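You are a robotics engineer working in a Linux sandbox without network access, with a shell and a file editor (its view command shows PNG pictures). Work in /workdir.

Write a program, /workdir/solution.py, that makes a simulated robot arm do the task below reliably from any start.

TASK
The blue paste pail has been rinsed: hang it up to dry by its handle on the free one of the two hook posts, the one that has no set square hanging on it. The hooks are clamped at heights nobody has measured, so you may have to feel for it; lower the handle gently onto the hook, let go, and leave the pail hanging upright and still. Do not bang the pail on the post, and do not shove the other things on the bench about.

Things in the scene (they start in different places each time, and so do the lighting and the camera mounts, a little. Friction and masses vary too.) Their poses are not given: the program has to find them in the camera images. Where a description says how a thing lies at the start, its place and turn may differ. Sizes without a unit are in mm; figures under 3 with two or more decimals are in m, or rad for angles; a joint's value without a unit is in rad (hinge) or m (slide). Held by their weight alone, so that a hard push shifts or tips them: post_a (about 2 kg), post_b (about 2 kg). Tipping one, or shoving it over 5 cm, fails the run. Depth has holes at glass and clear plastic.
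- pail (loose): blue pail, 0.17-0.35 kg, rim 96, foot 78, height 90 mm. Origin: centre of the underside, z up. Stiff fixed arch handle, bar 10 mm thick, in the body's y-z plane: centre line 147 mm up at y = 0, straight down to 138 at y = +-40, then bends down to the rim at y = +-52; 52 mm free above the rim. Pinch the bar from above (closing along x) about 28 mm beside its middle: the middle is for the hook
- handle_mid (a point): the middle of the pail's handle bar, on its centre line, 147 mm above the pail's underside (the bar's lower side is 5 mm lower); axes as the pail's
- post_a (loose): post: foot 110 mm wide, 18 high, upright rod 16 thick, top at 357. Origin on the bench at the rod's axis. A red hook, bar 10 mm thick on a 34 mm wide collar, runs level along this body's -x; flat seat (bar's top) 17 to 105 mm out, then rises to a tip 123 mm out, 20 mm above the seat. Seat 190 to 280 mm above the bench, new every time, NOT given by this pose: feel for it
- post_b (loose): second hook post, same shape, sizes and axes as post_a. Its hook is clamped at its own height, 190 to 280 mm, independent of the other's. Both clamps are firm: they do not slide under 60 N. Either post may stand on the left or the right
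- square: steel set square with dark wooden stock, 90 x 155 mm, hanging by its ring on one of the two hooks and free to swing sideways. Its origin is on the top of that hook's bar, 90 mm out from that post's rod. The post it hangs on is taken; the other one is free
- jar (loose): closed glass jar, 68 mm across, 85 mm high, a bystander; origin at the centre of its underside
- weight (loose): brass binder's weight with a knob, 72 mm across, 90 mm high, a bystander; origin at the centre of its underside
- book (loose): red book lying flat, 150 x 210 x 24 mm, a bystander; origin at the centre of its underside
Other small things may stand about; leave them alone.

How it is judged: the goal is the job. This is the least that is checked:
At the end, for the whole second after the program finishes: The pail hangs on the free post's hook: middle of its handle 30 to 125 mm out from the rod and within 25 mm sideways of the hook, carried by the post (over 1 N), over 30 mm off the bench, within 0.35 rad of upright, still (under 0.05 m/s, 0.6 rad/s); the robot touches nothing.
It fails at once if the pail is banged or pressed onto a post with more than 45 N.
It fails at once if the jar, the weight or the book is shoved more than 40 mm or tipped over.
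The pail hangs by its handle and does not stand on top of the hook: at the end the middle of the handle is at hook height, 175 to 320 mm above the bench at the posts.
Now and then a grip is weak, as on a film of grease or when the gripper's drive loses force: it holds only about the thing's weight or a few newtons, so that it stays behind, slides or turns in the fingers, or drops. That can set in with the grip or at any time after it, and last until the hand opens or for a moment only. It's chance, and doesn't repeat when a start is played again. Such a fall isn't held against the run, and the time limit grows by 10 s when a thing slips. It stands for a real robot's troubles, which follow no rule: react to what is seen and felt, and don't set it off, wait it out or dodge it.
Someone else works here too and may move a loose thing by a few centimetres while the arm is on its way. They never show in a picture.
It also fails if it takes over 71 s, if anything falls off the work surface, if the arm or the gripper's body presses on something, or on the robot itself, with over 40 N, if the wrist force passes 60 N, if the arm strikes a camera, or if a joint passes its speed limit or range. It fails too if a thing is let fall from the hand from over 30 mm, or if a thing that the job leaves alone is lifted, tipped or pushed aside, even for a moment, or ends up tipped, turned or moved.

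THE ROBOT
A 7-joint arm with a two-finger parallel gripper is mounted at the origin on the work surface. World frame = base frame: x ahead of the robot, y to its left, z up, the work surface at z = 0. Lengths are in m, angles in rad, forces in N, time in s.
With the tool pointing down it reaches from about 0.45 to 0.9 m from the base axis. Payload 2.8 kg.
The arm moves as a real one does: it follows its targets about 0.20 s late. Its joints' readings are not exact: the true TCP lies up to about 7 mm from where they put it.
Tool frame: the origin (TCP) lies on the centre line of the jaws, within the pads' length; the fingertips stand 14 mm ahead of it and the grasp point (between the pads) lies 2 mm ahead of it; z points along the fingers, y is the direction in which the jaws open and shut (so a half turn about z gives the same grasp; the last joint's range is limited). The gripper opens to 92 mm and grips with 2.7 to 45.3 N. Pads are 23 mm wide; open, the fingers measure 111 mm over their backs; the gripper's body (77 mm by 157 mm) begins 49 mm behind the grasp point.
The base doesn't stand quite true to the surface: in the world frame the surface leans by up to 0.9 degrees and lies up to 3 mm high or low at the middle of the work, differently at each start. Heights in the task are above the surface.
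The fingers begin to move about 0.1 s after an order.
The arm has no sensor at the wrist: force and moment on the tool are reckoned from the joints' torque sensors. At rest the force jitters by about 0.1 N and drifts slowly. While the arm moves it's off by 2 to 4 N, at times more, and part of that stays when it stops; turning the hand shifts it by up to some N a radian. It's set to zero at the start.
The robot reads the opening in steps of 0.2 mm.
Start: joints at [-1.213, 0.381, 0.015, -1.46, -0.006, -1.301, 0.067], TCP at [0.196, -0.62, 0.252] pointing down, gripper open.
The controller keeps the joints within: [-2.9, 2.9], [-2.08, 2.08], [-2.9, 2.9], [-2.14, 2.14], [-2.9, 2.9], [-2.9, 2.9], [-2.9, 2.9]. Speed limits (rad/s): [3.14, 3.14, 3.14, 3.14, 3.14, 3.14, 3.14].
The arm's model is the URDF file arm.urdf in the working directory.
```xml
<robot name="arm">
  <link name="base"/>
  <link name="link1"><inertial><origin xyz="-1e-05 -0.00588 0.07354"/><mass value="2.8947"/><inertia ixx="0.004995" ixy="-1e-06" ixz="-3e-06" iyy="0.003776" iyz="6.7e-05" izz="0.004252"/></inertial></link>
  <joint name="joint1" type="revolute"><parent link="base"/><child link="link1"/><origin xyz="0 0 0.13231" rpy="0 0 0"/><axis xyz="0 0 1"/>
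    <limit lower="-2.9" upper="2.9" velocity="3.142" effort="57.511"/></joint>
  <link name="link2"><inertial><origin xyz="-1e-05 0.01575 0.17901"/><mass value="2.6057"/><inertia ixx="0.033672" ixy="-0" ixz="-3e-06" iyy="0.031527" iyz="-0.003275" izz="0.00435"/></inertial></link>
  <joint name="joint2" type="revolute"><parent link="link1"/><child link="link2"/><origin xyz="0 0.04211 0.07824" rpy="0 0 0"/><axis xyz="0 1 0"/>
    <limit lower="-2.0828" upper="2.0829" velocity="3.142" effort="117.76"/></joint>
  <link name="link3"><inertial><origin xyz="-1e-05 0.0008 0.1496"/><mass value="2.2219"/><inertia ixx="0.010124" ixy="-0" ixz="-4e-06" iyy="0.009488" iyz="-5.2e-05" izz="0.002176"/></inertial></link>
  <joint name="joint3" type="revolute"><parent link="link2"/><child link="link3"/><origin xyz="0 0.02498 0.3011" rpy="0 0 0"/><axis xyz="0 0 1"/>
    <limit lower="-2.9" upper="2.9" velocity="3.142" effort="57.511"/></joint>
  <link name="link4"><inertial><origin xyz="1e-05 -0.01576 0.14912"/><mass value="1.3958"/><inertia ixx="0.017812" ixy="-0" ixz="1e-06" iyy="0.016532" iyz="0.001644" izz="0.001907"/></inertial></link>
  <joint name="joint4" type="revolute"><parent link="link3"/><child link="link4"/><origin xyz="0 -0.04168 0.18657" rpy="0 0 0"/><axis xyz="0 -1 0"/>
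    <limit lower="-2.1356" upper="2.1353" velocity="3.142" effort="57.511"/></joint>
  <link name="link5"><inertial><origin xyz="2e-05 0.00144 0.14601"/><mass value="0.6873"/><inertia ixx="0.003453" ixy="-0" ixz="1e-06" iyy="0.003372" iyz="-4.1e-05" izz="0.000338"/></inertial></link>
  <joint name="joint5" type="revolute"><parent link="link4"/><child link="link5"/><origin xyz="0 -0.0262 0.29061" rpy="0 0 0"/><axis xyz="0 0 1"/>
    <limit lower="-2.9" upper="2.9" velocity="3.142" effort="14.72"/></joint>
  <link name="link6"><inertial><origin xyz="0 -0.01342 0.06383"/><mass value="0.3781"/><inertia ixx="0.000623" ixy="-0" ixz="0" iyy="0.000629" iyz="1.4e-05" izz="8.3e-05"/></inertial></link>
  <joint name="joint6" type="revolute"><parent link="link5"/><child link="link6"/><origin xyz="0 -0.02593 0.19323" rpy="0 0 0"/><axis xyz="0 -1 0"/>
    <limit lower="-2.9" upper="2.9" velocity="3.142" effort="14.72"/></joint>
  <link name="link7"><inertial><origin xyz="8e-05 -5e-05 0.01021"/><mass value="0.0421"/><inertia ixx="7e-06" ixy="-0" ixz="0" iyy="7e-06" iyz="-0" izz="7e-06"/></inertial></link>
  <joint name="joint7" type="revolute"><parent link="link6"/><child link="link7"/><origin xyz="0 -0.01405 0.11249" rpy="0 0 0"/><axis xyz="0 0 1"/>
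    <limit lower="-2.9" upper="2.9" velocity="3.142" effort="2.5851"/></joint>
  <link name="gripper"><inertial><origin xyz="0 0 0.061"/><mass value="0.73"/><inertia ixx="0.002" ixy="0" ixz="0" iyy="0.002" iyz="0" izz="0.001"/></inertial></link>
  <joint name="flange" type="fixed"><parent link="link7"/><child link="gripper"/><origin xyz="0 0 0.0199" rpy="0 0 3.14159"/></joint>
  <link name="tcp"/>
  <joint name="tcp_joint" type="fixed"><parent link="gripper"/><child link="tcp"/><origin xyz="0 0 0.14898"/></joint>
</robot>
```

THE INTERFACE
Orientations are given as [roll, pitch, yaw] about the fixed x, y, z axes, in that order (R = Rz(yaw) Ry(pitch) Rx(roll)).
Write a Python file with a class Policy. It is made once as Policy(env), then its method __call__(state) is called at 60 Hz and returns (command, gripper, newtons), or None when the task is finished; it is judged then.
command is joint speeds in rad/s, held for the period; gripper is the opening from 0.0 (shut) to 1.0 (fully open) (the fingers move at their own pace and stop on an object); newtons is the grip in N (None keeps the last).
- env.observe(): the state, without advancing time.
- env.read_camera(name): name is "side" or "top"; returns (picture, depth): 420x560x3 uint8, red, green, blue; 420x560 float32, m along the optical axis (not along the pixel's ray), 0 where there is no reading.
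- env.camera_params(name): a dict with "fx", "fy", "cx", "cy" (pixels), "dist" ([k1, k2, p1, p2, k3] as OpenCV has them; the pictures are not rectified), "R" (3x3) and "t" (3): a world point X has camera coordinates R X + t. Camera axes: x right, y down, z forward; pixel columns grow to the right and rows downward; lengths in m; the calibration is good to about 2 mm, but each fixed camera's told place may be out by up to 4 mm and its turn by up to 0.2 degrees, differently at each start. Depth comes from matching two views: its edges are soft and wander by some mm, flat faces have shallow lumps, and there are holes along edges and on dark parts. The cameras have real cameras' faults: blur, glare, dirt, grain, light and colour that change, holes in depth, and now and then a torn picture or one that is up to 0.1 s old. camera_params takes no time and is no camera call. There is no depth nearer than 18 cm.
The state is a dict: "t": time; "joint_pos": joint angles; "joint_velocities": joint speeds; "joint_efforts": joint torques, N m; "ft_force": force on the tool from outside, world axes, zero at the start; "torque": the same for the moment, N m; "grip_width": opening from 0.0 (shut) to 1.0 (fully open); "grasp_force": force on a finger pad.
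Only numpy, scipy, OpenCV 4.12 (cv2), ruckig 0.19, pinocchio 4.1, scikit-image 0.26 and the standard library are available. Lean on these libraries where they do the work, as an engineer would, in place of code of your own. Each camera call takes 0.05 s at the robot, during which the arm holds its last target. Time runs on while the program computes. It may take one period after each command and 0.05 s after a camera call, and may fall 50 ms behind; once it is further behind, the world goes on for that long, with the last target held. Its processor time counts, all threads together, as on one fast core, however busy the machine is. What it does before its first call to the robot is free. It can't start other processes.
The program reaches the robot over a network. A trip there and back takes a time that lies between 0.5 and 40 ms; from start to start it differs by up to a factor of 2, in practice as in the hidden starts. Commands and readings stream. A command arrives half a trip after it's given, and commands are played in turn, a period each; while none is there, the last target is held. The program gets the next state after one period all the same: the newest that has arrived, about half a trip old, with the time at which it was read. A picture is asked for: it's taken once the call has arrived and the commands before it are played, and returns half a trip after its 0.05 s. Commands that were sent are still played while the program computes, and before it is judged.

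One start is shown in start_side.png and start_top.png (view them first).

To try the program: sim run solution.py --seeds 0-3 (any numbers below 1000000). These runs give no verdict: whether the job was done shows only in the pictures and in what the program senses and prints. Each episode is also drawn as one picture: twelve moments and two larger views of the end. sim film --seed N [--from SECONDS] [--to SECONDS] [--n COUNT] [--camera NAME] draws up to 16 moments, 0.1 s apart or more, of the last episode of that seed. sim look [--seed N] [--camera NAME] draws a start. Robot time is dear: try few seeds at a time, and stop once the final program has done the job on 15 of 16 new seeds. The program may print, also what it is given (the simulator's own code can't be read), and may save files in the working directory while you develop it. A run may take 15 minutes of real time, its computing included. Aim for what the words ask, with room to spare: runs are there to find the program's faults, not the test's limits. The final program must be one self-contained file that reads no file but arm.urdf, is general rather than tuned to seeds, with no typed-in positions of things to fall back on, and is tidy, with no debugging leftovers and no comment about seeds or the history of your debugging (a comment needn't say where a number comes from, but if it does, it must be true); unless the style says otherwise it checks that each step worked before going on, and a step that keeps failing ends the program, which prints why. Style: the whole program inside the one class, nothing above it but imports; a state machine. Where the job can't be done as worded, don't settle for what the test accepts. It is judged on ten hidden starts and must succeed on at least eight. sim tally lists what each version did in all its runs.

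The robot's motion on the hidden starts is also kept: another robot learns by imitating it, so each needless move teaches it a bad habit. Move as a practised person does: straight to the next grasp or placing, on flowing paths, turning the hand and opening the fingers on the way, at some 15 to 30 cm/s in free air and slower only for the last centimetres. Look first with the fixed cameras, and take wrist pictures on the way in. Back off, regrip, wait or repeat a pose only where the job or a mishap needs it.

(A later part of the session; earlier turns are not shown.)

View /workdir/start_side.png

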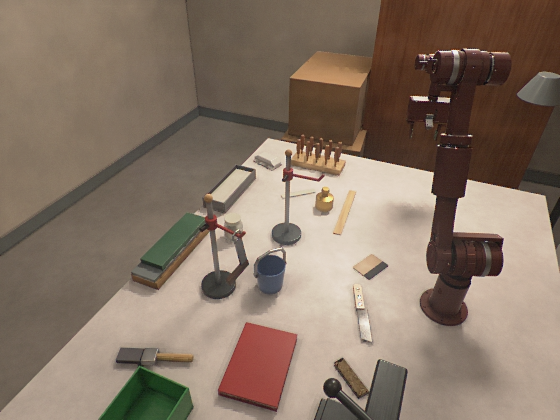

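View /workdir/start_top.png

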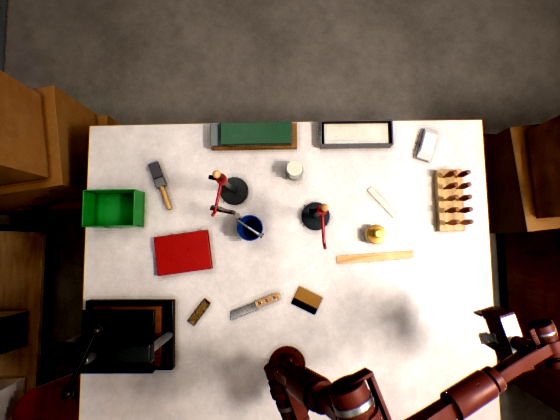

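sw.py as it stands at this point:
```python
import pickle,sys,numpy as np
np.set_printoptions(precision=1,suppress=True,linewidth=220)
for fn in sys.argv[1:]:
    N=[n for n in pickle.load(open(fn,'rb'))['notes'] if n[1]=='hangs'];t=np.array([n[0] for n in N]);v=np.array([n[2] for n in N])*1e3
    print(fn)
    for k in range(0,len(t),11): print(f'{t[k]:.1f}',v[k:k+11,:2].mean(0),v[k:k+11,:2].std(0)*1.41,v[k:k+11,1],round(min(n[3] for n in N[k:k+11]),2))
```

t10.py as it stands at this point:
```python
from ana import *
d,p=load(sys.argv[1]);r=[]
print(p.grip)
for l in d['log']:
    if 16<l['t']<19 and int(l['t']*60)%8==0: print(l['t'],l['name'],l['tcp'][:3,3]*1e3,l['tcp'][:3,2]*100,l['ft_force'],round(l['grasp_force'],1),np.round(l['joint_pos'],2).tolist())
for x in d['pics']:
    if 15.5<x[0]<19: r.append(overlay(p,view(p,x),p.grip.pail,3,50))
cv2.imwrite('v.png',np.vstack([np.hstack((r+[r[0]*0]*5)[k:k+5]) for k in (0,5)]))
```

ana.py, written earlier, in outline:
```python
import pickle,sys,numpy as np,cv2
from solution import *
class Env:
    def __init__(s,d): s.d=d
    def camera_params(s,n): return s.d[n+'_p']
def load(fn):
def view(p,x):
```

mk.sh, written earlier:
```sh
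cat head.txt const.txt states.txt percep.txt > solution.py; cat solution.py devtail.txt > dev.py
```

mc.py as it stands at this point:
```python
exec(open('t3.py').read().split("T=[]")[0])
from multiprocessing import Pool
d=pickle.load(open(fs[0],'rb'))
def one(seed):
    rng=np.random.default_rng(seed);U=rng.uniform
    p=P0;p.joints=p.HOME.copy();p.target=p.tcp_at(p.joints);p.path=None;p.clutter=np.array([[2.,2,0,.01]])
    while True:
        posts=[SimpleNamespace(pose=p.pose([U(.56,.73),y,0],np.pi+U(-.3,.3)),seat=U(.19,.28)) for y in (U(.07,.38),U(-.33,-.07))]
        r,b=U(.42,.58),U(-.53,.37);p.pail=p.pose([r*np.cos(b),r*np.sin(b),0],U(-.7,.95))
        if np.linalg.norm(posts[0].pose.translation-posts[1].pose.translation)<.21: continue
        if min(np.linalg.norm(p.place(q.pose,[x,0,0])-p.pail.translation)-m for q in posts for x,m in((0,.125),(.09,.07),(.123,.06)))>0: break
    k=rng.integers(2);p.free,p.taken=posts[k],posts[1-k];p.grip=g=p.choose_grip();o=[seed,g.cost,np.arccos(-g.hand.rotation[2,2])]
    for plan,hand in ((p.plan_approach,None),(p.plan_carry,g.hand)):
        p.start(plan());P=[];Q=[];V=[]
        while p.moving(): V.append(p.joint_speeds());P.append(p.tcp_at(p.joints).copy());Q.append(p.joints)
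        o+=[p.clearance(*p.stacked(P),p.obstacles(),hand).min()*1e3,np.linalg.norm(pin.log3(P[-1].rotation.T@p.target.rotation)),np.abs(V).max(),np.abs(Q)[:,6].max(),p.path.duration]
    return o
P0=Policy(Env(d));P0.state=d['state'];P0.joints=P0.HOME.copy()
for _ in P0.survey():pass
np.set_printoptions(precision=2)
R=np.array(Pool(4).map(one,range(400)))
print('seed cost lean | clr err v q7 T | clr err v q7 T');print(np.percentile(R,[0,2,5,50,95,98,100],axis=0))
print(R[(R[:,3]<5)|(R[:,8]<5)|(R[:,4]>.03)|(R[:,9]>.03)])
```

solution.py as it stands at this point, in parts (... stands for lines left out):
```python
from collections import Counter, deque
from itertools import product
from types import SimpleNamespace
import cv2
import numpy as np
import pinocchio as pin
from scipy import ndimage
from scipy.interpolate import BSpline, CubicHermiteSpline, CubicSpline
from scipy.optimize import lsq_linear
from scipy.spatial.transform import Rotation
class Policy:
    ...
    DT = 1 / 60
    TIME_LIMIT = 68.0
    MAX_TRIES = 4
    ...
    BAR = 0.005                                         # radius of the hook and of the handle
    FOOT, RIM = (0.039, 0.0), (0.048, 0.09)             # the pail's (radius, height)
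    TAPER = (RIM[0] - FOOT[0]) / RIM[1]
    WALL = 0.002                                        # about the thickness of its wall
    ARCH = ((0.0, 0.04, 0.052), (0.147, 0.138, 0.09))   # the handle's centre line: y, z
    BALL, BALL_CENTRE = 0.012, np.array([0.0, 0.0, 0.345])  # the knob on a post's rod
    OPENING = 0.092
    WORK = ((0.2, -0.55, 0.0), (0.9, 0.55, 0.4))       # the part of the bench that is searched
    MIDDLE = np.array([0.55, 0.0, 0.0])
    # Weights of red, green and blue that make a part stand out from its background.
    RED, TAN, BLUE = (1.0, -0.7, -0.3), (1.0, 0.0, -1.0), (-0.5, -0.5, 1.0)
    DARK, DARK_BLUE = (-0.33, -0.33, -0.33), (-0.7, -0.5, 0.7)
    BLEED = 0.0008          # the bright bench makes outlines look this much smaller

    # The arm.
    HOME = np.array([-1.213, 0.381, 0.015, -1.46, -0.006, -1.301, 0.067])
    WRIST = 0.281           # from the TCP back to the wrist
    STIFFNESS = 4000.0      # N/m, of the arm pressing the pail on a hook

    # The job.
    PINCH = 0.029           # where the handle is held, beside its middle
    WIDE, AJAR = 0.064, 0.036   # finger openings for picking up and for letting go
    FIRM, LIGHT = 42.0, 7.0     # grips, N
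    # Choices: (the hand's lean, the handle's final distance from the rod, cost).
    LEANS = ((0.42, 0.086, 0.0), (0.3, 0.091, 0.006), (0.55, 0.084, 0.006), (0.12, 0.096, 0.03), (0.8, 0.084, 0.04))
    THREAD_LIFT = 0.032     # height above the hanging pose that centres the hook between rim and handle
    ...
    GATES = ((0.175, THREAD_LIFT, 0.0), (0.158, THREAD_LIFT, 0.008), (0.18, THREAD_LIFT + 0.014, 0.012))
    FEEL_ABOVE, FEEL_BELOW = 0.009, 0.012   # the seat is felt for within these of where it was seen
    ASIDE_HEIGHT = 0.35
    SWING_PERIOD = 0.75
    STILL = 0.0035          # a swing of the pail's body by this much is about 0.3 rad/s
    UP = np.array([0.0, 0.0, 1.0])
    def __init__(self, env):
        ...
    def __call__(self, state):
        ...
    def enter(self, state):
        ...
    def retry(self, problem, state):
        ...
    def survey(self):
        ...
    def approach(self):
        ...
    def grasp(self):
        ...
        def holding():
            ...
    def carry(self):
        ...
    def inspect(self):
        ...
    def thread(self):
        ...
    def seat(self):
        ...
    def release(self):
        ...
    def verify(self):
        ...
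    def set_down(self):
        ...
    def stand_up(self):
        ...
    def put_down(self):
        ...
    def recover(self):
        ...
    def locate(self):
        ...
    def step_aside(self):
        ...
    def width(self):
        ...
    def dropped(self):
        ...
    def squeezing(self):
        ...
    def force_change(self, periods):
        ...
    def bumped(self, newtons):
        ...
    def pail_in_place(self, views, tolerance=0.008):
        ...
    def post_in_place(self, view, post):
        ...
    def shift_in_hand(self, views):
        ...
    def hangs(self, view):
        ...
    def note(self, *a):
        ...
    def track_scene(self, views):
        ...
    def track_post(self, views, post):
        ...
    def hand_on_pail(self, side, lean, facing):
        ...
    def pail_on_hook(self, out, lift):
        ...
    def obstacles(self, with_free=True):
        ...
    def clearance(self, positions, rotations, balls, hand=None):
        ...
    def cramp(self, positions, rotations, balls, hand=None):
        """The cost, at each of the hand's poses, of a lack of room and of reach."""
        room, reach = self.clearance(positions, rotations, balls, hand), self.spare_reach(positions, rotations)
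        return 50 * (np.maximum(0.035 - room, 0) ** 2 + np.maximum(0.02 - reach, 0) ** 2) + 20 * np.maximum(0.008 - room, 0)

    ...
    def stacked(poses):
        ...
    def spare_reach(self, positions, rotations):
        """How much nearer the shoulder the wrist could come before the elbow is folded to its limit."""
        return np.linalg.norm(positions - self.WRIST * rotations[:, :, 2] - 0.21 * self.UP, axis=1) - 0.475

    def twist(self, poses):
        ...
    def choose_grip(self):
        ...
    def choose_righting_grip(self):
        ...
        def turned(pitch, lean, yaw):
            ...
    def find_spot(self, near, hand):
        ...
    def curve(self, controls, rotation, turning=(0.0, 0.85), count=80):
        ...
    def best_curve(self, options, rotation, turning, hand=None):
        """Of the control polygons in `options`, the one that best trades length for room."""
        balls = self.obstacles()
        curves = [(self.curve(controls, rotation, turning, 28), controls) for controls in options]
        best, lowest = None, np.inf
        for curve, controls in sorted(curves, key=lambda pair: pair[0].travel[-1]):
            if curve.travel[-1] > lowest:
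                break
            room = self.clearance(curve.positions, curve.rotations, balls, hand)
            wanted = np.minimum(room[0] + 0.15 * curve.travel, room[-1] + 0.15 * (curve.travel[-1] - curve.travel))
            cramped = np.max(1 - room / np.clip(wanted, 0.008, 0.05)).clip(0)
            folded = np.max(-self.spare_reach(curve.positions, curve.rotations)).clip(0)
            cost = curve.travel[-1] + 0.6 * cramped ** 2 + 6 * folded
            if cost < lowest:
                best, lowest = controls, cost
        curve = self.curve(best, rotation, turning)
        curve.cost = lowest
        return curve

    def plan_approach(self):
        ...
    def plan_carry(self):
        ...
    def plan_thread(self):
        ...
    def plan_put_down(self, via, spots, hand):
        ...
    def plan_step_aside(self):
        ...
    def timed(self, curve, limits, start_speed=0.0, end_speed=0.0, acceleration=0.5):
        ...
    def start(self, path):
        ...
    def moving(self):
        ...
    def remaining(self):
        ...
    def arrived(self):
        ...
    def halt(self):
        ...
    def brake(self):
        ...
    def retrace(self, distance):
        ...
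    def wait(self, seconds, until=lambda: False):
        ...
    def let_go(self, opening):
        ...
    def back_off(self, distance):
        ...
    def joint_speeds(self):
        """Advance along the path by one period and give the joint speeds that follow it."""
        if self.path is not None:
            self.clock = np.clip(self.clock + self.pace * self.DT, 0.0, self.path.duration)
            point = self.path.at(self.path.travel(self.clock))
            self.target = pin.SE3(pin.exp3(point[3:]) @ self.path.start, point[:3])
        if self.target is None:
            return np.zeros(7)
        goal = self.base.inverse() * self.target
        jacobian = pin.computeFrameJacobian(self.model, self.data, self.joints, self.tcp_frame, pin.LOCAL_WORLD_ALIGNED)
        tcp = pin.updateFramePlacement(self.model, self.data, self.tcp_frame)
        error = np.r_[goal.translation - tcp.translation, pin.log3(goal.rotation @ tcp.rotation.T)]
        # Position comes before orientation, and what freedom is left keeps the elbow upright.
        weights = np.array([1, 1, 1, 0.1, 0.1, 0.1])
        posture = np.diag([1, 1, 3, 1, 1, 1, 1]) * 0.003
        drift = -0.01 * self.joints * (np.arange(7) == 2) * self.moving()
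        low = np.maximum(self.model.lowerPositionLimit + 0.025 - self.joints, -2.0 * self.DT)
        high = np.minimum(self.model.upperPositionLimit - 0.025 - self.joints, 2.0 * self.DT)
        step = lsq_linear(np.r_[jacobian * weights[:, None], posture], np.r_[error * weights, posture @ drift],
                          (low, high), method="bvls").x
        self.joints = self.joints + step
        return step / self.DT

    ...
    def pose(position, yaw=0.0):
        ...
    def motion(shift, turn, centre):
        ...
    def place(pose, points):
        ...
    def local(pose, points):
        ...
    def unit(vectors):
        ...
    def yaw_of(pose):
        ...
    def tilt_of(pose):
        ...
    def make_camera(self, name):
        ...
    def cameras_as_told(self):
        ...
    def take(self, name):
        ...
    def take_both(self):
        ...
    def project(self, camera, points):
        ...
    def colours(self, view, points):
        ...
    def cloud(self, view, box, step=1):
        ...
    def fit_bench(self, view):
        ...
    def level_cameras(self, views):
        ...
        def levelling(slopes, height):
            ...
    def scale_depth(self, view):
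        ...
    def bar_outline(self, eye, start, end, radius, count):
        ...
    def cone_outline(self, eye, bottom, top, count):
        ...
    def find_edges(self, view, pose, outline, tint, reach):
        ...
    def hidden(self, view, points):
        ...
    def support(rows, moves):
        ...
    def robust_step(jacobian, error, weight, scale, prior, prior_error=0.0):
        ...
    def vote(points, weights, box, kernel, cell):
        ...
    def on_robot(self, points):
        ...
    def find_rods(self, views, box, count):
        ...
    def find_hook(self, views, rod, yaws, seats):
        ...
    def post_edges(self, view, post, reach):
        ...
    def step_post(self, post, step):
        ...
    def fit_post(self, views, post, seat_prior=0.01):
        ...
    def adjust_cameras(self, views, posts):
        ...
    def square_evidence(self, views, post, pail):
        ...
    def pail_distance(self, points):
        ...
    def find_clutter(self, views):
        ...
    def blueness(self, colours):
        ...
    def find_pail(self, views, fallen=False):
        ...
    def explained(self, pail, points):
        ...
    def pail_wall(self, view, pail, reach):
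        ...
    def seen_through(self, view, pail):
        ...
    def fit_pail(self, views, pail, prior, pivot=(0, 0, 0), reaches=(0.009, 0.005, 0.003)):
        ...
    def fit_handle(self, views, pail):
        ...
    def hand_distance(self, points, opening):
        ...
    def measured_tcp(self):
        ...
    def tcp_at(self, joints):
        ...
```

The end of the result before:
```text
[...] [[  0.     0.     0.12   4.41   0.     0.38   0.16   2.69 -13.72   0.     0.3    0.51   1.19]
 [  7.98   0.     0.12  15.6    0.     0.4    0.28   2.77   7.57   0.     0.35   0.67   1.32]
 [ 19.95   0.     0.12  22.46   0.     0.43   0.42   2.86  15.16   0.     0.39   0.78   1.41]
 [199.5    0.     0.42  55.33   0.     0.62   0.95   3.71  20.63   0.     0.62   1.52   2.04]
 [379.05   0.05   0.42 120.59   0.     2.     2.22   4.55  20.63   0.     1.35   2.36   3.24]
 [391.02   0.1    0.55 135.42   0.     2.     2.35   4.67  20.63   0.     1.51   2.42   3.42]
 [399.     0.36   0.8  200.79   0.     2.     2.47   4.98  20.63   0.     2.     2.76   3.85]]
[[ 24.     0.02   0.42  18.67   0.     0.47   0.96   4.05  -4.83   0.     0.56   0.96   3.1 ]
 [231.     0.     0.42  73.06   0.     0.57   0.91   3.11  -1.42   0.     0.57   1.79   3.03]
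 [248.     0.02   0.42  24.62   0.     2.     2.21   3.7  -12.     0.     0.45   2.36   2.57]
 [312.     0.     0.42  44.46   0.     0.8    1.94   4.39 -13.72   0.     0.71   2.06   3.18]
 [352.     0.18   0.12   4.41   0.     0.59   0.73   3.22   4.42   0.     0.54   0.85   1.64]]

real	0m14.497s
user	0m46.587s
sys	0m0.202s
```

```bash
cd /workdir; cat > mc2.py <<'E'
exec(open('mc.py').read().split("R=np.array")[0])
p=P0;bc=p.best_curve
def spy(o,r,t,h=None):
    c=bc(o,r,t,h)
    if h: 
        print('cost',c.cost,'pos',(c.positions[::8]*1e3).round().tolist());print('room',p.clearance(c.positions,c.rotations,p.obstacles(),h)[::4]*1e3);print('reach',p.spare_reach(c.positions,c.rotations)[::4]*1e3)
    return c
p.best_curve=spy
for s in (24,231,248,312):
    one(s);print(s,[(q.pose.translation[:2],round(q.seat,3)) for q in (p.free,p.taken)],p.grip.pail.translation,p.grip.hand.translation,'\n')
p.best_curve=bc;js=p.joint_speeds;n=0
for s in range(60):
    L=[]
    def j(): v=js();L.append(np.r_[v,p.joints[3],p.spare_reach(*p.stacked([p.target]))]);return v
    p.joint_speeds=j
    if one(s)[5]>1.5:
        L=np.array(L);k=np.abs(L[:,:7]).max(1).argmax();print(s,k,len(L));print(L[k-6:k+4:3])
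E
python mc2.py
```

```text
cost 1.8277989462824564 pos [[541.0, 85.0, 142.0], [521.0, 78.0, 165.0], [473.0, 53.0, 178.0], [416.0, 2.0, 188.0], [369.0, -70.0, 197.0], [354.0, -146.0, 207.0], [381.0, -211.0, 216.0], [427.0, -260.0, 224.0], [462.0, -286.0, 228.0], [481.0, -294.0, 230.0]]
room [  5.78  -4.88   9.2   33.5   61.23  91.08 128.32 167.93 158.9  135.4  113.31  89.6   66.5   52.79  51.04  54.75  44.01  35.22  29.32  24.92]
reach [147.77 146.85 136.55 119.44  97.93  75.05  54.42  39.64  33.73  38.41  53.94  78.7  108.68 140.21 169.95 194.6  212.   223.36 230.48 235.21]
24 [(array([ 0.66, -0.22]), 0.198), (array([0.66, 0.17]), 0.241)] [0.53 0.11 0.  ] [ 0.   -0.03  0.14] 

cost 1.3629416968697747 pos [[531.0, -230.0, 142.0], [524.0, -227.0, 165.0], [504.0, -209.0, 180.0], [473.0, -161.0, 194.0], [437.0, -86.0, 210.0], [408.0, 4.0, 228.0], [393.0, 91.0, 246.0], [389.0, 163.0, 260.0], [392.0, 204.0, 269.0], [399.0, 219.0, 272.0]]
room [ -1.43  -0.02   0.4   -0.49  -1.09   2.85   8.92  29.78  22.31  27.08  68.23 112.8   91.39  68.46  55.82  43.36  36.68  32.41  28.66  24.88]
reach [184.45 186.7  184.37 176.95 164.04 145.38 121.49  94.74  67.99  44.13  25.82  14.78  10.77  12.48  17.9   24.7   30.99  36.39  41.18  45.91]
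231 [(array([0.59, 0.24]), 0.24), (array([ 0.63, -0.1 ]), 0.202)] [ 0.53 -0.2   0.  ] [ 0.   -0.03  0.14] 

cost 4.173396981217508 pos [[490.0, -76.0, 142.0], [489.0, -74.0, 166.0], [484.0, -61.0, 181.0], [471.0, -25.0, 197.0], [451.0, 33.0, 216.0], [426.0, 101.0, 238.0], [402.0, 169.0, 259.0], [384.0, 225.0, 277.0], [376.0, 258.0, 287.0], [380.0, 271.0, 291.0]]
room [ -9.82 -12.   -12.    -9.81  -1.75  12.08  33.05  60.23  92.06  87.97  55.67  32.49  20.95  16.07  34.75  41.35  36.04  32.26  28.64  24.88]
reach [ 83.61  88.15  91.38  93.23  93.67  92.62  90.26  87.17  84.35  82.96  84.11  88.52  96.32 106.87 118.79 130.16 139.16 145.86 151.01 155.51]
248 [(array([0.57, 0.27]), 0.259), (array([ 0.62, -0.14]), 0.242)] [ 0.48 -0.1   0.  ] [0.   0.03 0.14] 

cost 4.314333977689454 pos [[520.0, 179.0, 142.0], [507.0, 180.0, 186.0], [475.0, 174.0, 240.0], [433.0, 143.0, 275.0], [392.0, 85.0, 286.0], [368.0, 9.0, 284.0], [370.0, -74.0, 281.0], [387.0, -147.0, 279.0], [404.0, -192.0, 278.0], [416.0, -209.0, 277.0]]
room [ -9.6  -13.5  -10.87   4.82  26.03  51.8   81.5  115.39 149.91 179.46 147.49 114.04  83.09  61.39  55.57  54.97  43.01  34.68  29.15  24.9 ]
reach [ 36.37  40.85  43.31  43.97  42.4   37.34  28.07  16.79   6.59   0.61   1.82  11.73  28.47  49.03  70.12  88.46 102.17 111.89 118.83 124.34]
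312 [(array([ 0.6 , -0.24]), 0.245), (array([0.66, 0.24]), 0.24)] [0.53 0.21 0.  ] [ 0.   -0.03  0.14] 

7 79 305
[[ 0.72 -0.2   0.06 -0.27 -0.41  0.01  1.5  -1.94  0.08]
 [ 0.73 -0.15  0.06 -0.23 -0.41 -0.03  1.52 -1.96  0.08]
 [ 0.74 -0.1   0.07 -0.18 -0.41 -0.07  1.53 -1.97  0.08]
 [ 0.74 -0.06  0.07 -0.14 -0.4  -0.1   1.52 -1.97  0.07]]
8 98 312
[[ 0.87 -0.27  0.15 -0.26 -0.39 -0.23  1.46 -2.09  0.03]
 [ 0.89 -0.21  0.16 -0.23 -0.37 -0.26  1.48 -2.1   0.02]
 [ 2.    0.05 -0.75  0.   -0.58 -0.51  1.75 -2.11  0.02]
 [ 2.    0.07 -0.72  0.   -0.55 -0.5   1.75 -2.11  0.02]]
20 108 379
[[ 0.81 -0.21  0.13 -0.22 -0.31  0.02  1.   -2.09  0.02]
 [ 0.82 -0.16  0.13 -0.2  -0.32  0.02  1.02 -2.11  0.02]
 [ 2.    0.08 -0.79  0.   -0.66 -0.17  1.39 -2.11  0.02]
 [ 2.    0.1  -0.79  0.   -0.66 -0.16  1.4  -2.11  0.02]]
29 101 328
[[ 0.64 -0.29  0.06 -0.28 -0.06  0.05  0.53 -2.09  0.02]
 [ 0.66 -0.27  0.07 -0.26 -0.06  0.04  0.56 -2.1   0.01]
 [ 2.    0.   -1.13  0.   -0.28 -0.12  0.81 -2.11  0.01]
 [ 2.    0.   -1.1   0.   -0.28 -0.1   0.85 -2.11  0.  ]]
31 90 332
[[ 0.73 -0.3   0.09 -0.34 -0.35  0.15  1.01 -2.09  0.02]
 [ 0.75 -0.26  0.09 -0.31 -0.37  0.12  1.04 -2.1   0.02]
 [ 2.    0.03 -1.06  0.   -0.53 -0.12  1.2  -2.11  0.01]
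 [ 2.    0.04 -1.03  0.   -0.55 -0.11  1.23 -2.11  0.01]]
35 111 431
[[ 0.78 -0.31  0.12 -0.23 -0.21  0.02  0.77 -2.09  0.02]
 [ 0.8  -0.28  0.13 -0.21 -0.22  0.02  0.8  -2.11  0.02]
 [ 2.   -0.03 -0.76  0.   -0.59 -0.18  1.23 -2.11  0.01]
 [ 2.   -0.02 -0.73  0.   -0.59 -0.18  1.26 -2.11  0.01]]
37 124 264
[[ 0.38  0.08  0.02 -0.19 -0.06  0.25  0.42 -2.1   0.02]
 [ 0.32  0.1   0.01 -0.18 -0.05  0.26  0.36 -2.11  0.01]
 [ 1.61  0.28 -1.28  0.   -0.2   0.25  0.44 -2.11  0.01]
 [ 1.49  0.27 -1.23  0.   -0.16  0.25  0.35 -2.11  0.01]]
59 148 399
[[ 0.64 -0.1   0.04 -0.09 -0.05 -0.07 -0.32 -2.11  0.02]
 [ 0.65 -0.09  0.05 -0.08 -0.05 -0.07 -0.31 -2.11  0.02]
 [ 1.57  0.01 -0.62  0.   -0.27 -0.15  0.02 -2.11  0.02]
 [ 1.5   0.01 -0.56  0.   -0.24 -0.14  0.01 -2.11  0.02]]
```

```bash
cd /workdir; python - <<'E'
s=open('states.txt').read()
s=s.replace('''        return np.linalg.norm(positions - self.WRIST * rotations[:, :, 2] - 0.21 * self.UP, axis=1) - 0.475
''','''        fingers = rotations[:, :, 2]
        wrists = positions - self.WRIST * fingers
        forearms = self.unit(wrists * [1, 1, 0]) - 0.7 * self.UP
        wrists += self.WRIST_OFFSET * self.unit(np.cross(forearms, fingers))
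        return np.linalg.norm(wrists - self.SHOULDER, axis=1) - self.FOLDED
''')
s=s.replace("np.maximum(0.02 - reach, 0) ** 2","np.maximum(0.015 - reach, 0) ** 2")
s=s.replace('''            folded = np.max(-self.spare_reach(curve.positions, curve.rotations)).clip(0)
''','''            folded = np.max(0.004 - self.spare_reach(curve.positions, curve.rotations)).clip(0)
''').replace("+ 6 * folded","+ 8 * folded")
s=s.replace('''        low = np.maximum(self.model.lowerPositionLimit + 0.025 - self.joints, -2.0 * self.DT)
        high = np.minimum(self.model.upperPositionLimit - 0.025 - self.joints, 2.0 * self.DT)
''','''        low = np.maximum(self.model.lowerPositionLimit + 0.025 - self.joints, -self.TOP_SPEEDS * self.DT)
        high = np.minimum(self.model.upperPositionLimit - 0.025 - self.joints, self.TOP_SPEEDS * self.DT)
''')
open('states.txt','w').write(s)
s=open('const.txt').read()
s=s.replace("    WRIST = 0.281           # from the TCP back to the wrist\n","""    TOP_SPEEDS = np.array([1.8, 1.8, 0.15, 1.8, 2.2, 2.2, 2.2])     # the elbow is hardly let swivel
    SHOULDER = np.array([0.0, 0.0, 0.2106])
    WRIST, WRIST_OFFSET = 0.281, 0.04   # from the TCP back to the wrist, and from there across to the forearm
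    FOLDED = 0.479          # from the shoulder to the wrist with the elbow at its limit
""")
open('const.txt','w').write(s)
s=open('mc.py').read()
s=s.replace("        if min(np","        if min(np").replace(">0: break",">0:\n            k=rng.integers(2);p.free,p.taken=posts[k],posts[1-k];B=p.obstacles()\n            if (p.pail_distance(p.local(p.pail,B[:,:3]))-B[:,3]).min()>.01: break").replace("    k=rng.integers(2);p.free,p.taken=posts[k],posts[1-k];p.grip","    p.grip")
open('mc.py','w').write(s)
E
sh mk.sh; python mc.py; python t3.py | cut -c1-190
cat > soft.txt <<'E'
_Q=Policy
class Policy(_Q):
    t0=None;done=False
    def meddle(s,r):
        if r is None: return r
        if s.t0 is None and s.grip is not None:
            k=int(s.grip.pail.translation[0]>.47)
            if (s.name=='carry' and s.clock>s.path.duration*.5) if k else (s.name=='thread' and s.clock>.3): s.t0=s.state['t'];print('inject',s.t0,s.name)
        if s.t0 is not None and s.opening>0: s.done=True
        if s.t0 is not None and not s.done: return r[0],r[1],2.7
        return r
    def squeezing(s): return super().squeezing() or (s.t0 is not None and not s.done)
E
mv logs/* old/; cat dev.py drop.txt > dev_drop.py; cat dev.py soft.txt > dev_soft.py; sim run dev_drop.py --seeds 0,1 | grep -v drawn;  sim run dev_soft.py --seeds 1,2,7,9 | grep -v drawn
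```

```text
seed cost lean | clr err v q7 T | clr err v q7 T
[[  0.     0.     0.12   4.41   0.     0.38   0.16   2.69   4.42   0.     0.3    0.51   1.19]
 [  7.98   0.     0.12  15.6    0.     0.4    0.28   2.77  11.91   0.     0.34   0.67   1.32]
 [ 19.95   0.     0.12  22.43   0.     0.43   0.41   2.86  19.06   0.     0.39   0.79   1.41]
 [199.5    0.     0.42  54.6    0.     0.6    0.95   3.69  20.63   0.     0.6    1.51   2.02]
 [379.05   0.06   0.42 122.75   0.     1.2    2.18   4.54  20.63   0.     1.31   2.36   3.23]
 [391.02   0.1    0.55 140.03   0.04   1.39   2.33   4.67  20.63   0.     1.4    2.41   3.41]
 [399.     0.35   0.8  200.79   0.15   1.73   2.47   4.98  20.63   0.     1.64   2.62   3.85]]
[[  3.     0.12   0.12  46.1    0.07   0.59   0.25   2.97  20.63   0.     1.2    1.21   1.65]
 [ 29.     0.35   0.12  51.47   0.14   0.94   0.88   3.38  20.63   0.     1.51   2.16   2.08]
 [ 37.     0.2    0.12  57.79   0.1    0.63   0.61   3.14  20.63   0.     1.04   1.08   1.24]
 [136.     0.08   0.12  56.83   0.04   0.99   1.32   4.26  20.63   0.     0.59   1.49   2.94]
 [146.     0.35   0.12  40.98   0.15   0.68   0.38   3.08  20.63   0.     1.44   1.63   1.87]
 [172.     0.12   0.12  53.96   0.04   0.94   1.02   4.21  20.63   0.     1.49   1.8    1.9 ]
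 [254.     0.1    0.12  48.86   0.04   1.03   1.24   4.17  20.63   0.     1.07   2.32   1.83]
 [260.     0.1    0.12  62.17   0.05   0.97   1.57   3.77  20.63   0.     0.4    1.59   1.43]
 [297.     0.25   0.12  68.59   0.12   0.67   0.83   3.19  20.63   0.     1.35   1.47   1.38]
 [306.     0.06   0.3   82.67   0.04   0.77   1.47   3.44  20.63   0.     0.68   1.5    1.51]
 [352.     0.18   0.12   4.41   0.     0.59   0.73   3.22   4.42   0.     0.54   0.85   1.64]]
 0 survey 0.20 grip 0.03 clutter 831 side -1 lean 0.12 gate [0.175, 0.032] c0.032 | 14ms 3.5s clr 30 q4 -1.97 q7 1.0 e0.00 v0.6 | 11ms 1.6s clr 21 q4 -1.92 q7 1.1 e0.00 v0.4 | 1ms 3.5s clr -
 1 survey 0.19 grip 0.03 clutter 773 side -1 lean 0.42 gate [0.175, 0.032] c0.001 | 7ms 3.4s clr 53 q4 -1.99 q7 1.1 e0.00 v0.6 | 10ms 2.0s clr 21 q4 -1.99 q7 1.8 e0.00 v0.6 | 1ms 3.6s clr -9
 2 survey 0.20 grip 0.03 clutter 831 side -1 lean 0.42 gate [0.175, 0.032] c0.001 | 8ms 3.9s clr 59 q4 -1.96 q7 1.1 e0.00 v0.5 | 10ms 1.8s clr 21 q4 -1.93 q7 2.1 e0.00 v1.3 | 1ms 3.6s clr -9
 3 survey 0.19 grip 0.02 clutter 827 side -1 lean 0.30 gate [0.175, 0.032] c0.010 | 14ms 3.7s clr 35 q4 -1.91 q7 1.2 e0.00 v0.6 | 17ms 2.2s clr 21 q4 -1.84 q7 1.2 e0.00 v0.6 | 1ms 3.5s clr -
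 4 survey 0.22 grip 0.03 clutter 834 side -1 lean 0.42 gate [0.175, 0.032] c0.011 | 9ms 3.2s clr 26 q4 -1.73 q7 0.4 e0.00 v0.5 | 38ms 3.0s clr 21 q4 -2.00 q7 1.9 e0.00 v0.9 | 1ms 3.6s clr -9
 5 survey 0.20 grip 0.03 clutter 783 side -1 lean 0.42 gate [0.175, 0.032] c0.003 | 8ms 3.8s clr 65 q4 -1.76 q7 0.6 e0.00 v0.5 | 9ms 2.2s clr 21 q4 -1.82 q7 1.9 e0.00 v1.3 | 2ms 3.6s clr -9 
 6 survey 0.21 grip 0.03 clutter 806 side -1 lean 0.42 gate [0.175, 0.032] c0.001 | 10ms 3.1s clr 71 q4 -1.88 q7 1.1 e0.00 v0.7 | 6ms 1.5s clr 21 q4 -1.90 q7 1.2 e0.00 v0.4 | 2ms 3.6s clr -9
 7 survey 0.21 grip 0.03 clutter 844 side -1 lean 0.30 gate [0.175, 0.032] c0.007 | 14ms 3.3s clr 37 q4 -1.97 q7 0.8 e0.00 v0.5 | 13ms 1.8s clr 21 q4 -1.97 q7 1.1 e0.00 v0.5 | 1ms 3.5s clr -
 8 survey 0.19 grip 0.03 clutter 826 side -1 lean 0.42 gate [0.175, 0.032] c0.000 | 9ms 2.9s clr 130 q4 -1.88 q7 0.7 e0.00 v0.5 | 9ms 3.3s clr 21 q4 -2.04 q7 1.7 e0.00 v0.5 | 2ms 3.6s clr -9
 9 survey 0.21 grip 0.02 clutter 798 side -1 lean 0.42 gate [0.175, 0.032] c0.006 | 9ms 4.0s clr 36 q4 -1.85 q7 0.9 e0.00 v0.5 | 40ms 1.7s clr 21 q4 -1.89 q7 1.8 e0.00 v1.2 | 1ms 3.6s clr -9
10 survey 0.19 grip 0.03 clutter 814 side -1 lean 0.12 gate [0.175, 0.032] c0.033 | 13ms 3.5s clr 30 q4 -1.98 q7 0.8 e0.00 v0.6 | 18ms 1.6s clr 21 q4 -1.93 q7 1.0 e0.00 v0.5 | 3ms 3.5s clr -
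11 survey 0.20 grip 0.04 clutter 866 side +1 lean 0.42 gate [0.175, 0.032] c0.010 | 16ms 4.2s clr 59 q4 -2.09 q7 0.7 e0.00 v0.7 | 42ms 2.8s clr 21 q4 -1.96 q7 0.6 e0.00 v0.4 | 1ms 3.6s clr -
12 survey 0.20 grip 0.03 clutter 818 side -1 lean 0.42 gate [0.175, 0.032] c0.001 | 10ms 2.8s clr 116 q4 -1.98 q7 0.9 e0.00 v0.7 | 7ms 1.6s clr 21 q4 -1.98 q7 1.2 e0.00 v0.4 | 2ms 3.6s clr -
13 survey 0.17 grip 0.03 clutter 810 side +1 lean 0.30 gate [0.175, 0.032] c0.022 | 17ms 3.2s clr 49 q4 -2.11 q7 1.2 e0.00 v0.8 | 24ms 1.7s clr 21 q4 -2.11 q7 1.6 e0.00 v0.8 | 2ms 3.5s clr -
14 survey 0.21 grip 0.04 clutter 807 side -1 lean 0.42 gate [0.175, 0.032] c0.055 | 26ms 4.0s clr 12 q4 -1.89 q7 1.3 e0.00 v0.7 | 33ms 2.1s clr 12 q4 -1.89 q7 1.3 e0.00 v0.7 | 2ms 3.6s clr -
15 survey 0.21 grip 0.03 clutter 809 side +1 lean 0.42 gate [0.175, 0.032] c0.010 | 10ms 4.4s clr 54 q4 -1.98 q7 0.5 e0.00 v0.7 | 42ms 2.5s clr 21 q4 -1.81 q7 0.5 e0.00 v0.5 | 2ms 3.6s clr -
16 survey 0.20 grip 0.03 clutter 822 side +1 lean 0.30 gate [0.175, 0.032] c0.014 | 8ms 3.3s clr 49 q4 -2.09 q7 0.8 e0.00 v0.6 | 13ms 1.8s clr 21 q4 -2.09 q7 1.7 e0.00 v1.2 | 1ms 3.5s clr -8
17 survey 0.19 grip 0.03 clutter 799 side +1 lean 0.12 gate [0.18, 0.046] c0.151 | 28ms 4.4s clr 39 q4 -2.11 q7 1.3 e0.04 v1.2 | 65ms 3.0s clr 8 q4 -2.11 q7 1.6 e0.03 v0.7 | 1ms 3.6s clr -3 
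18 survey 0.19 grip 0.04 clutter 802 side -1 lean 0.30 gate [0.175, 0.032] c0.008 | 14ms 3.5s clr 34 q4 -1.82 q7 0.7 e0.00 v0.5 | 10ms 1.7s clr 21 q4 -1.82 q7 1.5 e0.00 v1.3 | 1ms 3.5s clr -
19 survey 0.20 grip 0.03 clutter 797 side +1 lean 0.42 gate [0.175, 0.032] c0.007 | 10ms 3.9s clr 42 q4 -2.11 q7 1.8 e0.01 v1.0 | 16ms 1.7s clr 21 q4 -2.09 q7 2.0 e0.00 v0.7 | 1ms 3.6s clr -
20 survey 0.21 grip 0.04 clutter 820 side -1 lean 0.42 gate [0.175, 0.032] c0.006 | 9ms 3.5s clr 58 q4 -2.11 q7 1.4 e0.00 v0.8 | 14ms 2.1s clr 21 q4 -2.11 q7 1.5 e0.00 v0.8 | 1ms 3.6s clr -9
21 survey 0.20 grip 0.03 clutter 848 side -1 lean 0.42 gate [0.175, 0.032] c0.002 | 9ms 2.7s clr 124 q4 -2.07 q7 1.1 e0.00 v1.0 | 29ms 2.9s clr 21 q4 -2.11 q7 1.8 e0.02 v0.8 | 1ms 3.6s clr -
22 survey 0.21 grip 0.03 clutter 814 side -1 lean 0.42 gate [0.175, 0.032] c0.001 | 9ms 4.0s clr 52 q4 -1.97 q7 1.1 e0.00 v0.5 | 10ms 1.8s clr 21 q4 -1.93 q7 2.1 e0.00 v1.2 | 1ms 3.6s clr -9
23 survey 0.21 grip 0.03 clutter 818 side +1 lean 0.55 gate [0.175, 0.032] c0.025 | 21ms 4.4s clr 28 q4 -2.09 q7 2.4 e0.00 v1.3 | 50ms 2.0s clr 21 q4 -2.11 q7 2.4 e0.01 v0.7 | 1ms 3.6s clr -
seed 0: ran (28.28 s, 0.7 s of it while the program computed)
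  peaks (forces smoothed over 0.04 s; joint_speed as a share of its limit): {'wrist_N': 6.0, 'joint_speed': 0.41}
  printed:
    inject 5.7917 carry bottom [0.48  0.193 0.1  ]
        7.5083 hangs [ 79.2 -13.  178.1] 0.01
    7.5 s: the pail slipped out of the fingers
    17.0 s: the pail was put down to be taken anew
        22.275 hand [-0.6 -2.2  0.2  0.2] 0.89
    26.7 s: the pail hangs 85 mm from the rod and swings by 3.0 mm.
    logs/1799221467_12115.pkl [(0.02, 'approach'), (4.38, 'grasp'), (4.74, 'carry'), (6.17, 'recover'), (7.51, 'locate'), (7.88, 'approach'), (11.61, 'grasp'), (11.79, 'stand_up'), (17.02, 'locate'), (17.16, 'approach'), (19.94, 'grasp'), (20.31, 'carry'), (22.27, 'thread'), (23.81, 'seat'), (24.96, 'release'), (25.91, 'verify'), (26.68, 'END')]
seed 1: ran (27.31 s, 0.72 s of it while the program computed)
  peaks (forces smoothed over 0.04 s; joint_speed as a share of its limit): {'wrist_N': 10.38, 'joint_speed': 0.33}
  printed:
    inject 5.85 carry bottom [ 0.411 -0.131  0.088]
        7.5667 hangs [82.6 20.6 96.4] 0.08
    7.6 s: the pail slipped out of the fingers
    7.9 s: cannot see the pail at rest on the bench
    17.6 s: the pail was put down to be taken anew
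        21.4833 hand [-2.9  2.8 -1.3  2.2] 0.93
    25.7 s: the pail hangs 97 mm from the rod and swings by 1.5 mm.
    logs/1799221465_12117.pkl [(0.02, 'approach'), (4.17, 'grasp'), (4.53, 'carry'), (6.23, 'recover'), (7.57, 'locate'), (7.94, 'step_aside'), (9.51, 'locate'), (9.82, 'approach'), (13.01, 'grasp'), (13.27, 'stand_up'), (17.62, 'locate'), (17.75, 'approach'), (19.26, 'grasp'), (19.62, 'carry'), (21.48, 'thread'), (22.93, 'seat'), (24.0, 'release'), (24.95, 'verify'), (25.72, 'END')]
2 run
seed 1: ran (27.49 s, 0.47 s of it while the program computed)
  peaks (forces smoothed over 0.04 s; joint_speed as a share of its limit): {'wrist_N': 9.28, 'joint_speed': 0.2}
  printed:
    inject 5.6 carry
        6.7167 hand [ -5.5 -19.9  -3.3  20.2] 0.68
        7.0167 hand [ -3.5 -14.4   0.3  14.4] 0.69
    7.0 s: the pail has slipped in the fingers
    9.5 s: the pail was put down to be taken anew
        12.8417 hand [6.1 1.1 4.6 4.7] 0.64
    25.9 s: the pail hangs 94 mm from the rod and swings by 3.2 mm.
    logs/1799221605_16662.pkl [(0.02, 'approach'), (4.16, 'grasp'), (4.52, 'carry'), (6.72, 'inspect'), (7.02, 'set_down'), (9.52, 'locate'), (9.8, 'approach'), (11.15, 'grasp'), (11.51, 'carry'), (12.84, 'thread'), (14.31, 'seat'), (15.74, 'release'), (16.69, 'verify'), (25.91, 'END')]
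seed 2: ran (23.65 s, 0.17 s of it while the program computed)
  peaks (forces smoothed over 0.04 s; joint_speed as a share of its limit): {'wrist_N': 3.54, 'joint_speed': 0.21}
  printed:
        6.1917 hand [ 1.3 -2.7 -1.4  0.7] 0.9
    inject 6.55 thread
    22.1 s: the pail hangs 83 mm from the rod and swings by 3.0 mm.
    logs/1799221612_16664.pkl [(0.02, 'approach'), (3.84, 'grasp'), (4.21, 'carry'), (6.19, 'thread'), (7.72, 'seat'), (8.32, 'release'), (9.27, 'verify'), (22.12, 'END')]
seed 7: ran (21.09 s, 0.36 s of it while the program computed)
  peaks (forces smoothed over 0.04 s; joint_speed as a share of its limit): {'wrist_N': 10.14, 'joint_speed': 0.4}
  printed:
    inject 4.5917 carry
        5.3417 hand [ -2.4 -22.5  -7.4  21.8] 0.35
        5.6417 hand [ -0.  -17.8  -4.   18.1] 0.45
    5.6 s: the pail has slipped in the fingers
    9.0 s: the pail was put down to be taken anew
        12.6917 hand [-6.2 -1.6  1.6  2. ] 0.77
    19.5 s: the pail hangs 82 mm from the rod and swings by 3.3 mm.
    logs/1799221552_16667.pkl [(0.02, 'approach'), (3.52, 'grasp'), (3.88, 'carry'), (5.34, 'inspect'), (5.64, 'set_down'), (9.03, 'locate'), (9.18, 'approach'), (10.52, 'grasp'), (10.88, 'carry'), (12.69, 'thread'), (14.29, 'seat'), (14.69, 'release'), (15.64, 'verify'), (19.48, 'END')]
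seed 9: ran (47.54 s, 0.21 s of it while the program computed)
  peaks (forces smoothed over 0.04 s; joint_speed as a share of its limit): {'wrist_N': 3.4, 'joint_speed': 0.19}
  printed:
        5.925 hand [-1.4  0.9  0.   0.2] 0.98
    inject 6.2833 thread
    46.0 s: the pail hangs 94 mm from the rod and swings by 3.3 mm.
    logs/1799221832_16671.pkl [(0.02, 'approach'), (3.96, 'grasp'), (4.33, 'carry'), (5.92, 'thread'), (7.37, 'seat'), (7.92, 'release'), (8.87, 'verify'), (45.96, 'END')]
4 run
```

```bash
cd /workdir; for f in logs/*1666[247]* logs/*16671*; do python sw.py $f | awk 'NR<4 || NR%8==0'; done; python ana.py logs/*16662* >/dev/null; python t10.py logs/*16662* | head -1; cat > t11.py <<'E'
from ana import *
d,p=load(sys.argv[1]);r=[];print(p.pail.translation,p.tilt_of(p.pail))
for x in d['pics']:
    if 9<x[0]<17.2:
        v=view(p,x);r.append(overlay(p,v,p.grip.pail if x[0]<12 else v.tcp*p.grip.hand.inverse() if x[0]<15 else p.pail_on_hook(.09,0),4,42))
cv2.imwrite('v.png',np.vstack([np.hstack((r+[r[0]*0]*5)[k:k+5]) for k in (0,5)]))
E
python t11.py logs/*16662*
```

View /workdir/v.png

```text
logs/1799221552_16667.pkl
15.6 [82.1  0. ] [4.1 1.4] [ 1.9  0.6 -0.3 -1.7 -1.  -1.  -0.6  0.3  0.2  1.4  0.5] 0.69
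16.4 [82.  -0.5] [4.  1.2] [-0.3 -1.6 -1.7 -1.7 -0.9 -0.4  0.3  1.   0.5 -0.3 -0.4] 0.73
logs/1799221605_16662.pkl
16.7 [93.9  0.2] [6.2 1.3] [-0.2 -0.5 -1.  -0.7  0.1  1.  -0.4  2.   0.1  1.6 -0.1] 0.66
17.5 [94.4 -0.1] [6.3 1.2] [ 1.  -0.7 -0.9  0.   0.8  0.7  1.   0.6 -0.7 -1.1 -1.3] 0.66
21.3 [93.5 -0.1] [4.7 0.5] [-0.3 -0.3  0.4 -0.  -0.5 -0.6  0.5 -0.5 -0.1  0.2  0.3] 0.73
logs/1799221612_16664.pkl
9.3 [83.1 -0.4] [0.3 9.2] [  0.2  -5.7  -9.6 -10.1  -5.4  -0.1   6.3   9.1   8.2   4.3  -1.7] 0.62
10.0 [82.8 -1.2] [0.5 8.8] [-6.3 -9.6 -6.9 -4.   2.   7.3  7.9  6.6  1.8 -4.  -7.8] 0.59
13.8 [83.2  0.2] [0.5 6.5] [ 5.3  1.7 -2.2 -5.5 -6.8 -5.2 -2.7  2.7  5.6  6.2  3.5] 0.61
19.9 [83.  -0.4] [0.5 3.6] [ 0.3 -2.  -4.4 -3.4 -2.6 -0.6  2.5  3.6  3.   0.7 -1.5] 0.61
logs/1799221832_16671.pkl
8.9 [94.2  0.5] [ 0.6 19.1] [  1.5 -10.1 -18.1 -18.8 -13.4  -2.1  10.7  18.2  20.1  13.1   4.2] 0.83
9.6 [94.1 -0.8] [ 0.6 19.4] [-11.1 -18.9 -18.  -10.9   0.7  12.4  19.3  19.4  10.9  -0.9 -11.6] 0.85
13.4 [94.1  1.9] [ 0.5 17.6] [ 14.8  19.1  12.2   2.4  -7.8 -14.9 -16.3 -11.3  -1.8   8.2  16.2] 0.86
19.5 [94.1  1.2] [ 0.4 13.8] [  8.2  12.7  14.8   9.7   0.7  -6.9 -12.3 -14.   -8.3   0.2   8.2] 0.91
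25.5 [94.1  0.6] [ 0.4 10.9] [  1.    7.8  11.7  10.3   7.1   0.5  -5.6 -10.2 -11.4  -6.1   1.8] 0.94
31.6 [94.   0.2] [0.3 8.3] [-4.2  0.2  5.5  8.5  8.8  5.8  0.7 -4.3 -7.7 -7.2 -4.2] 0.95
37.6 [94.   0.2] [0.3 5.9] [-5.6 -4.   0.6  4.1  5.8  5.6  4.7  1.  -1.4 -4.2 -4.7] 0.95
43.7 [93.9  0.5] [0.2 3.8] [-3.3 -2.1 -2.4  0.3  2.1  3.9  4.7  3.8  1.2 -0.8 -1.8] 0.94
namespace(pail=SE3(array([[ 0.9, -0.4,  0. ,  0.3],[ 0.4,  0.9,  0. , -0.3],[ 0. ,  0. ,  1. , -0. ],[ 0. ,  0. ,  0. ,  1. ]])), hand=SE3(array([[-0. , -1. ,  0. ,  0. ],[-0.9,  0. ,  0.4, -0. ],[-0.4,  0. , -0.9,  0.1],[ 0. ,  0. ,  0. ,  1. ]])), opening=0.064, width=0.01, newtons=42.0, gate=[0.175, 0.032], out=0.086, ahead=np.float64(0.006109858770409515), cost=np.float64(0.014904656940995775))
[ 0.3 -0.3 -0. ] 0.0
Traceback (most recent call last):
  File "/workdir/ana.py", line 28, in <module>
    f,s=p.fit_pail([view(p,x)],nom,(.02,.003,.001,.01,.01),(0,0,.14));o.append(np.r_[p.local(nom,p.place(f,[0,0,.045]))*1e3-[0,0,45],s*100])
        ~~~~~~~~~~^^^^^^^^^^^^^^^^^^^^^^^^^^^^^^^^^^^^^^^^^^^^^^^^^^^
  File "/workdir/solution.py", line 1118, in fit_pail
    step = self.robust_step(jacobian, rows[:, 6], rows[:, 7], scale, (*prior, 0.0005), -moved)
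  File "/workdir/solution.py", line 904, in robust_step
    w = weight / scale ** 2 / (1 + ((error - jacobian @ step) / (widen * scale)) ** 2) ** 2
                                             ~~~~~~~~~^~~~~~
ValueError: matmul: Input operand 1 has a mismatch in its core dimension 0, with gufunc signature (n?,k),(k,m?)->(n?,m?) (size 6 is different from 7)
```

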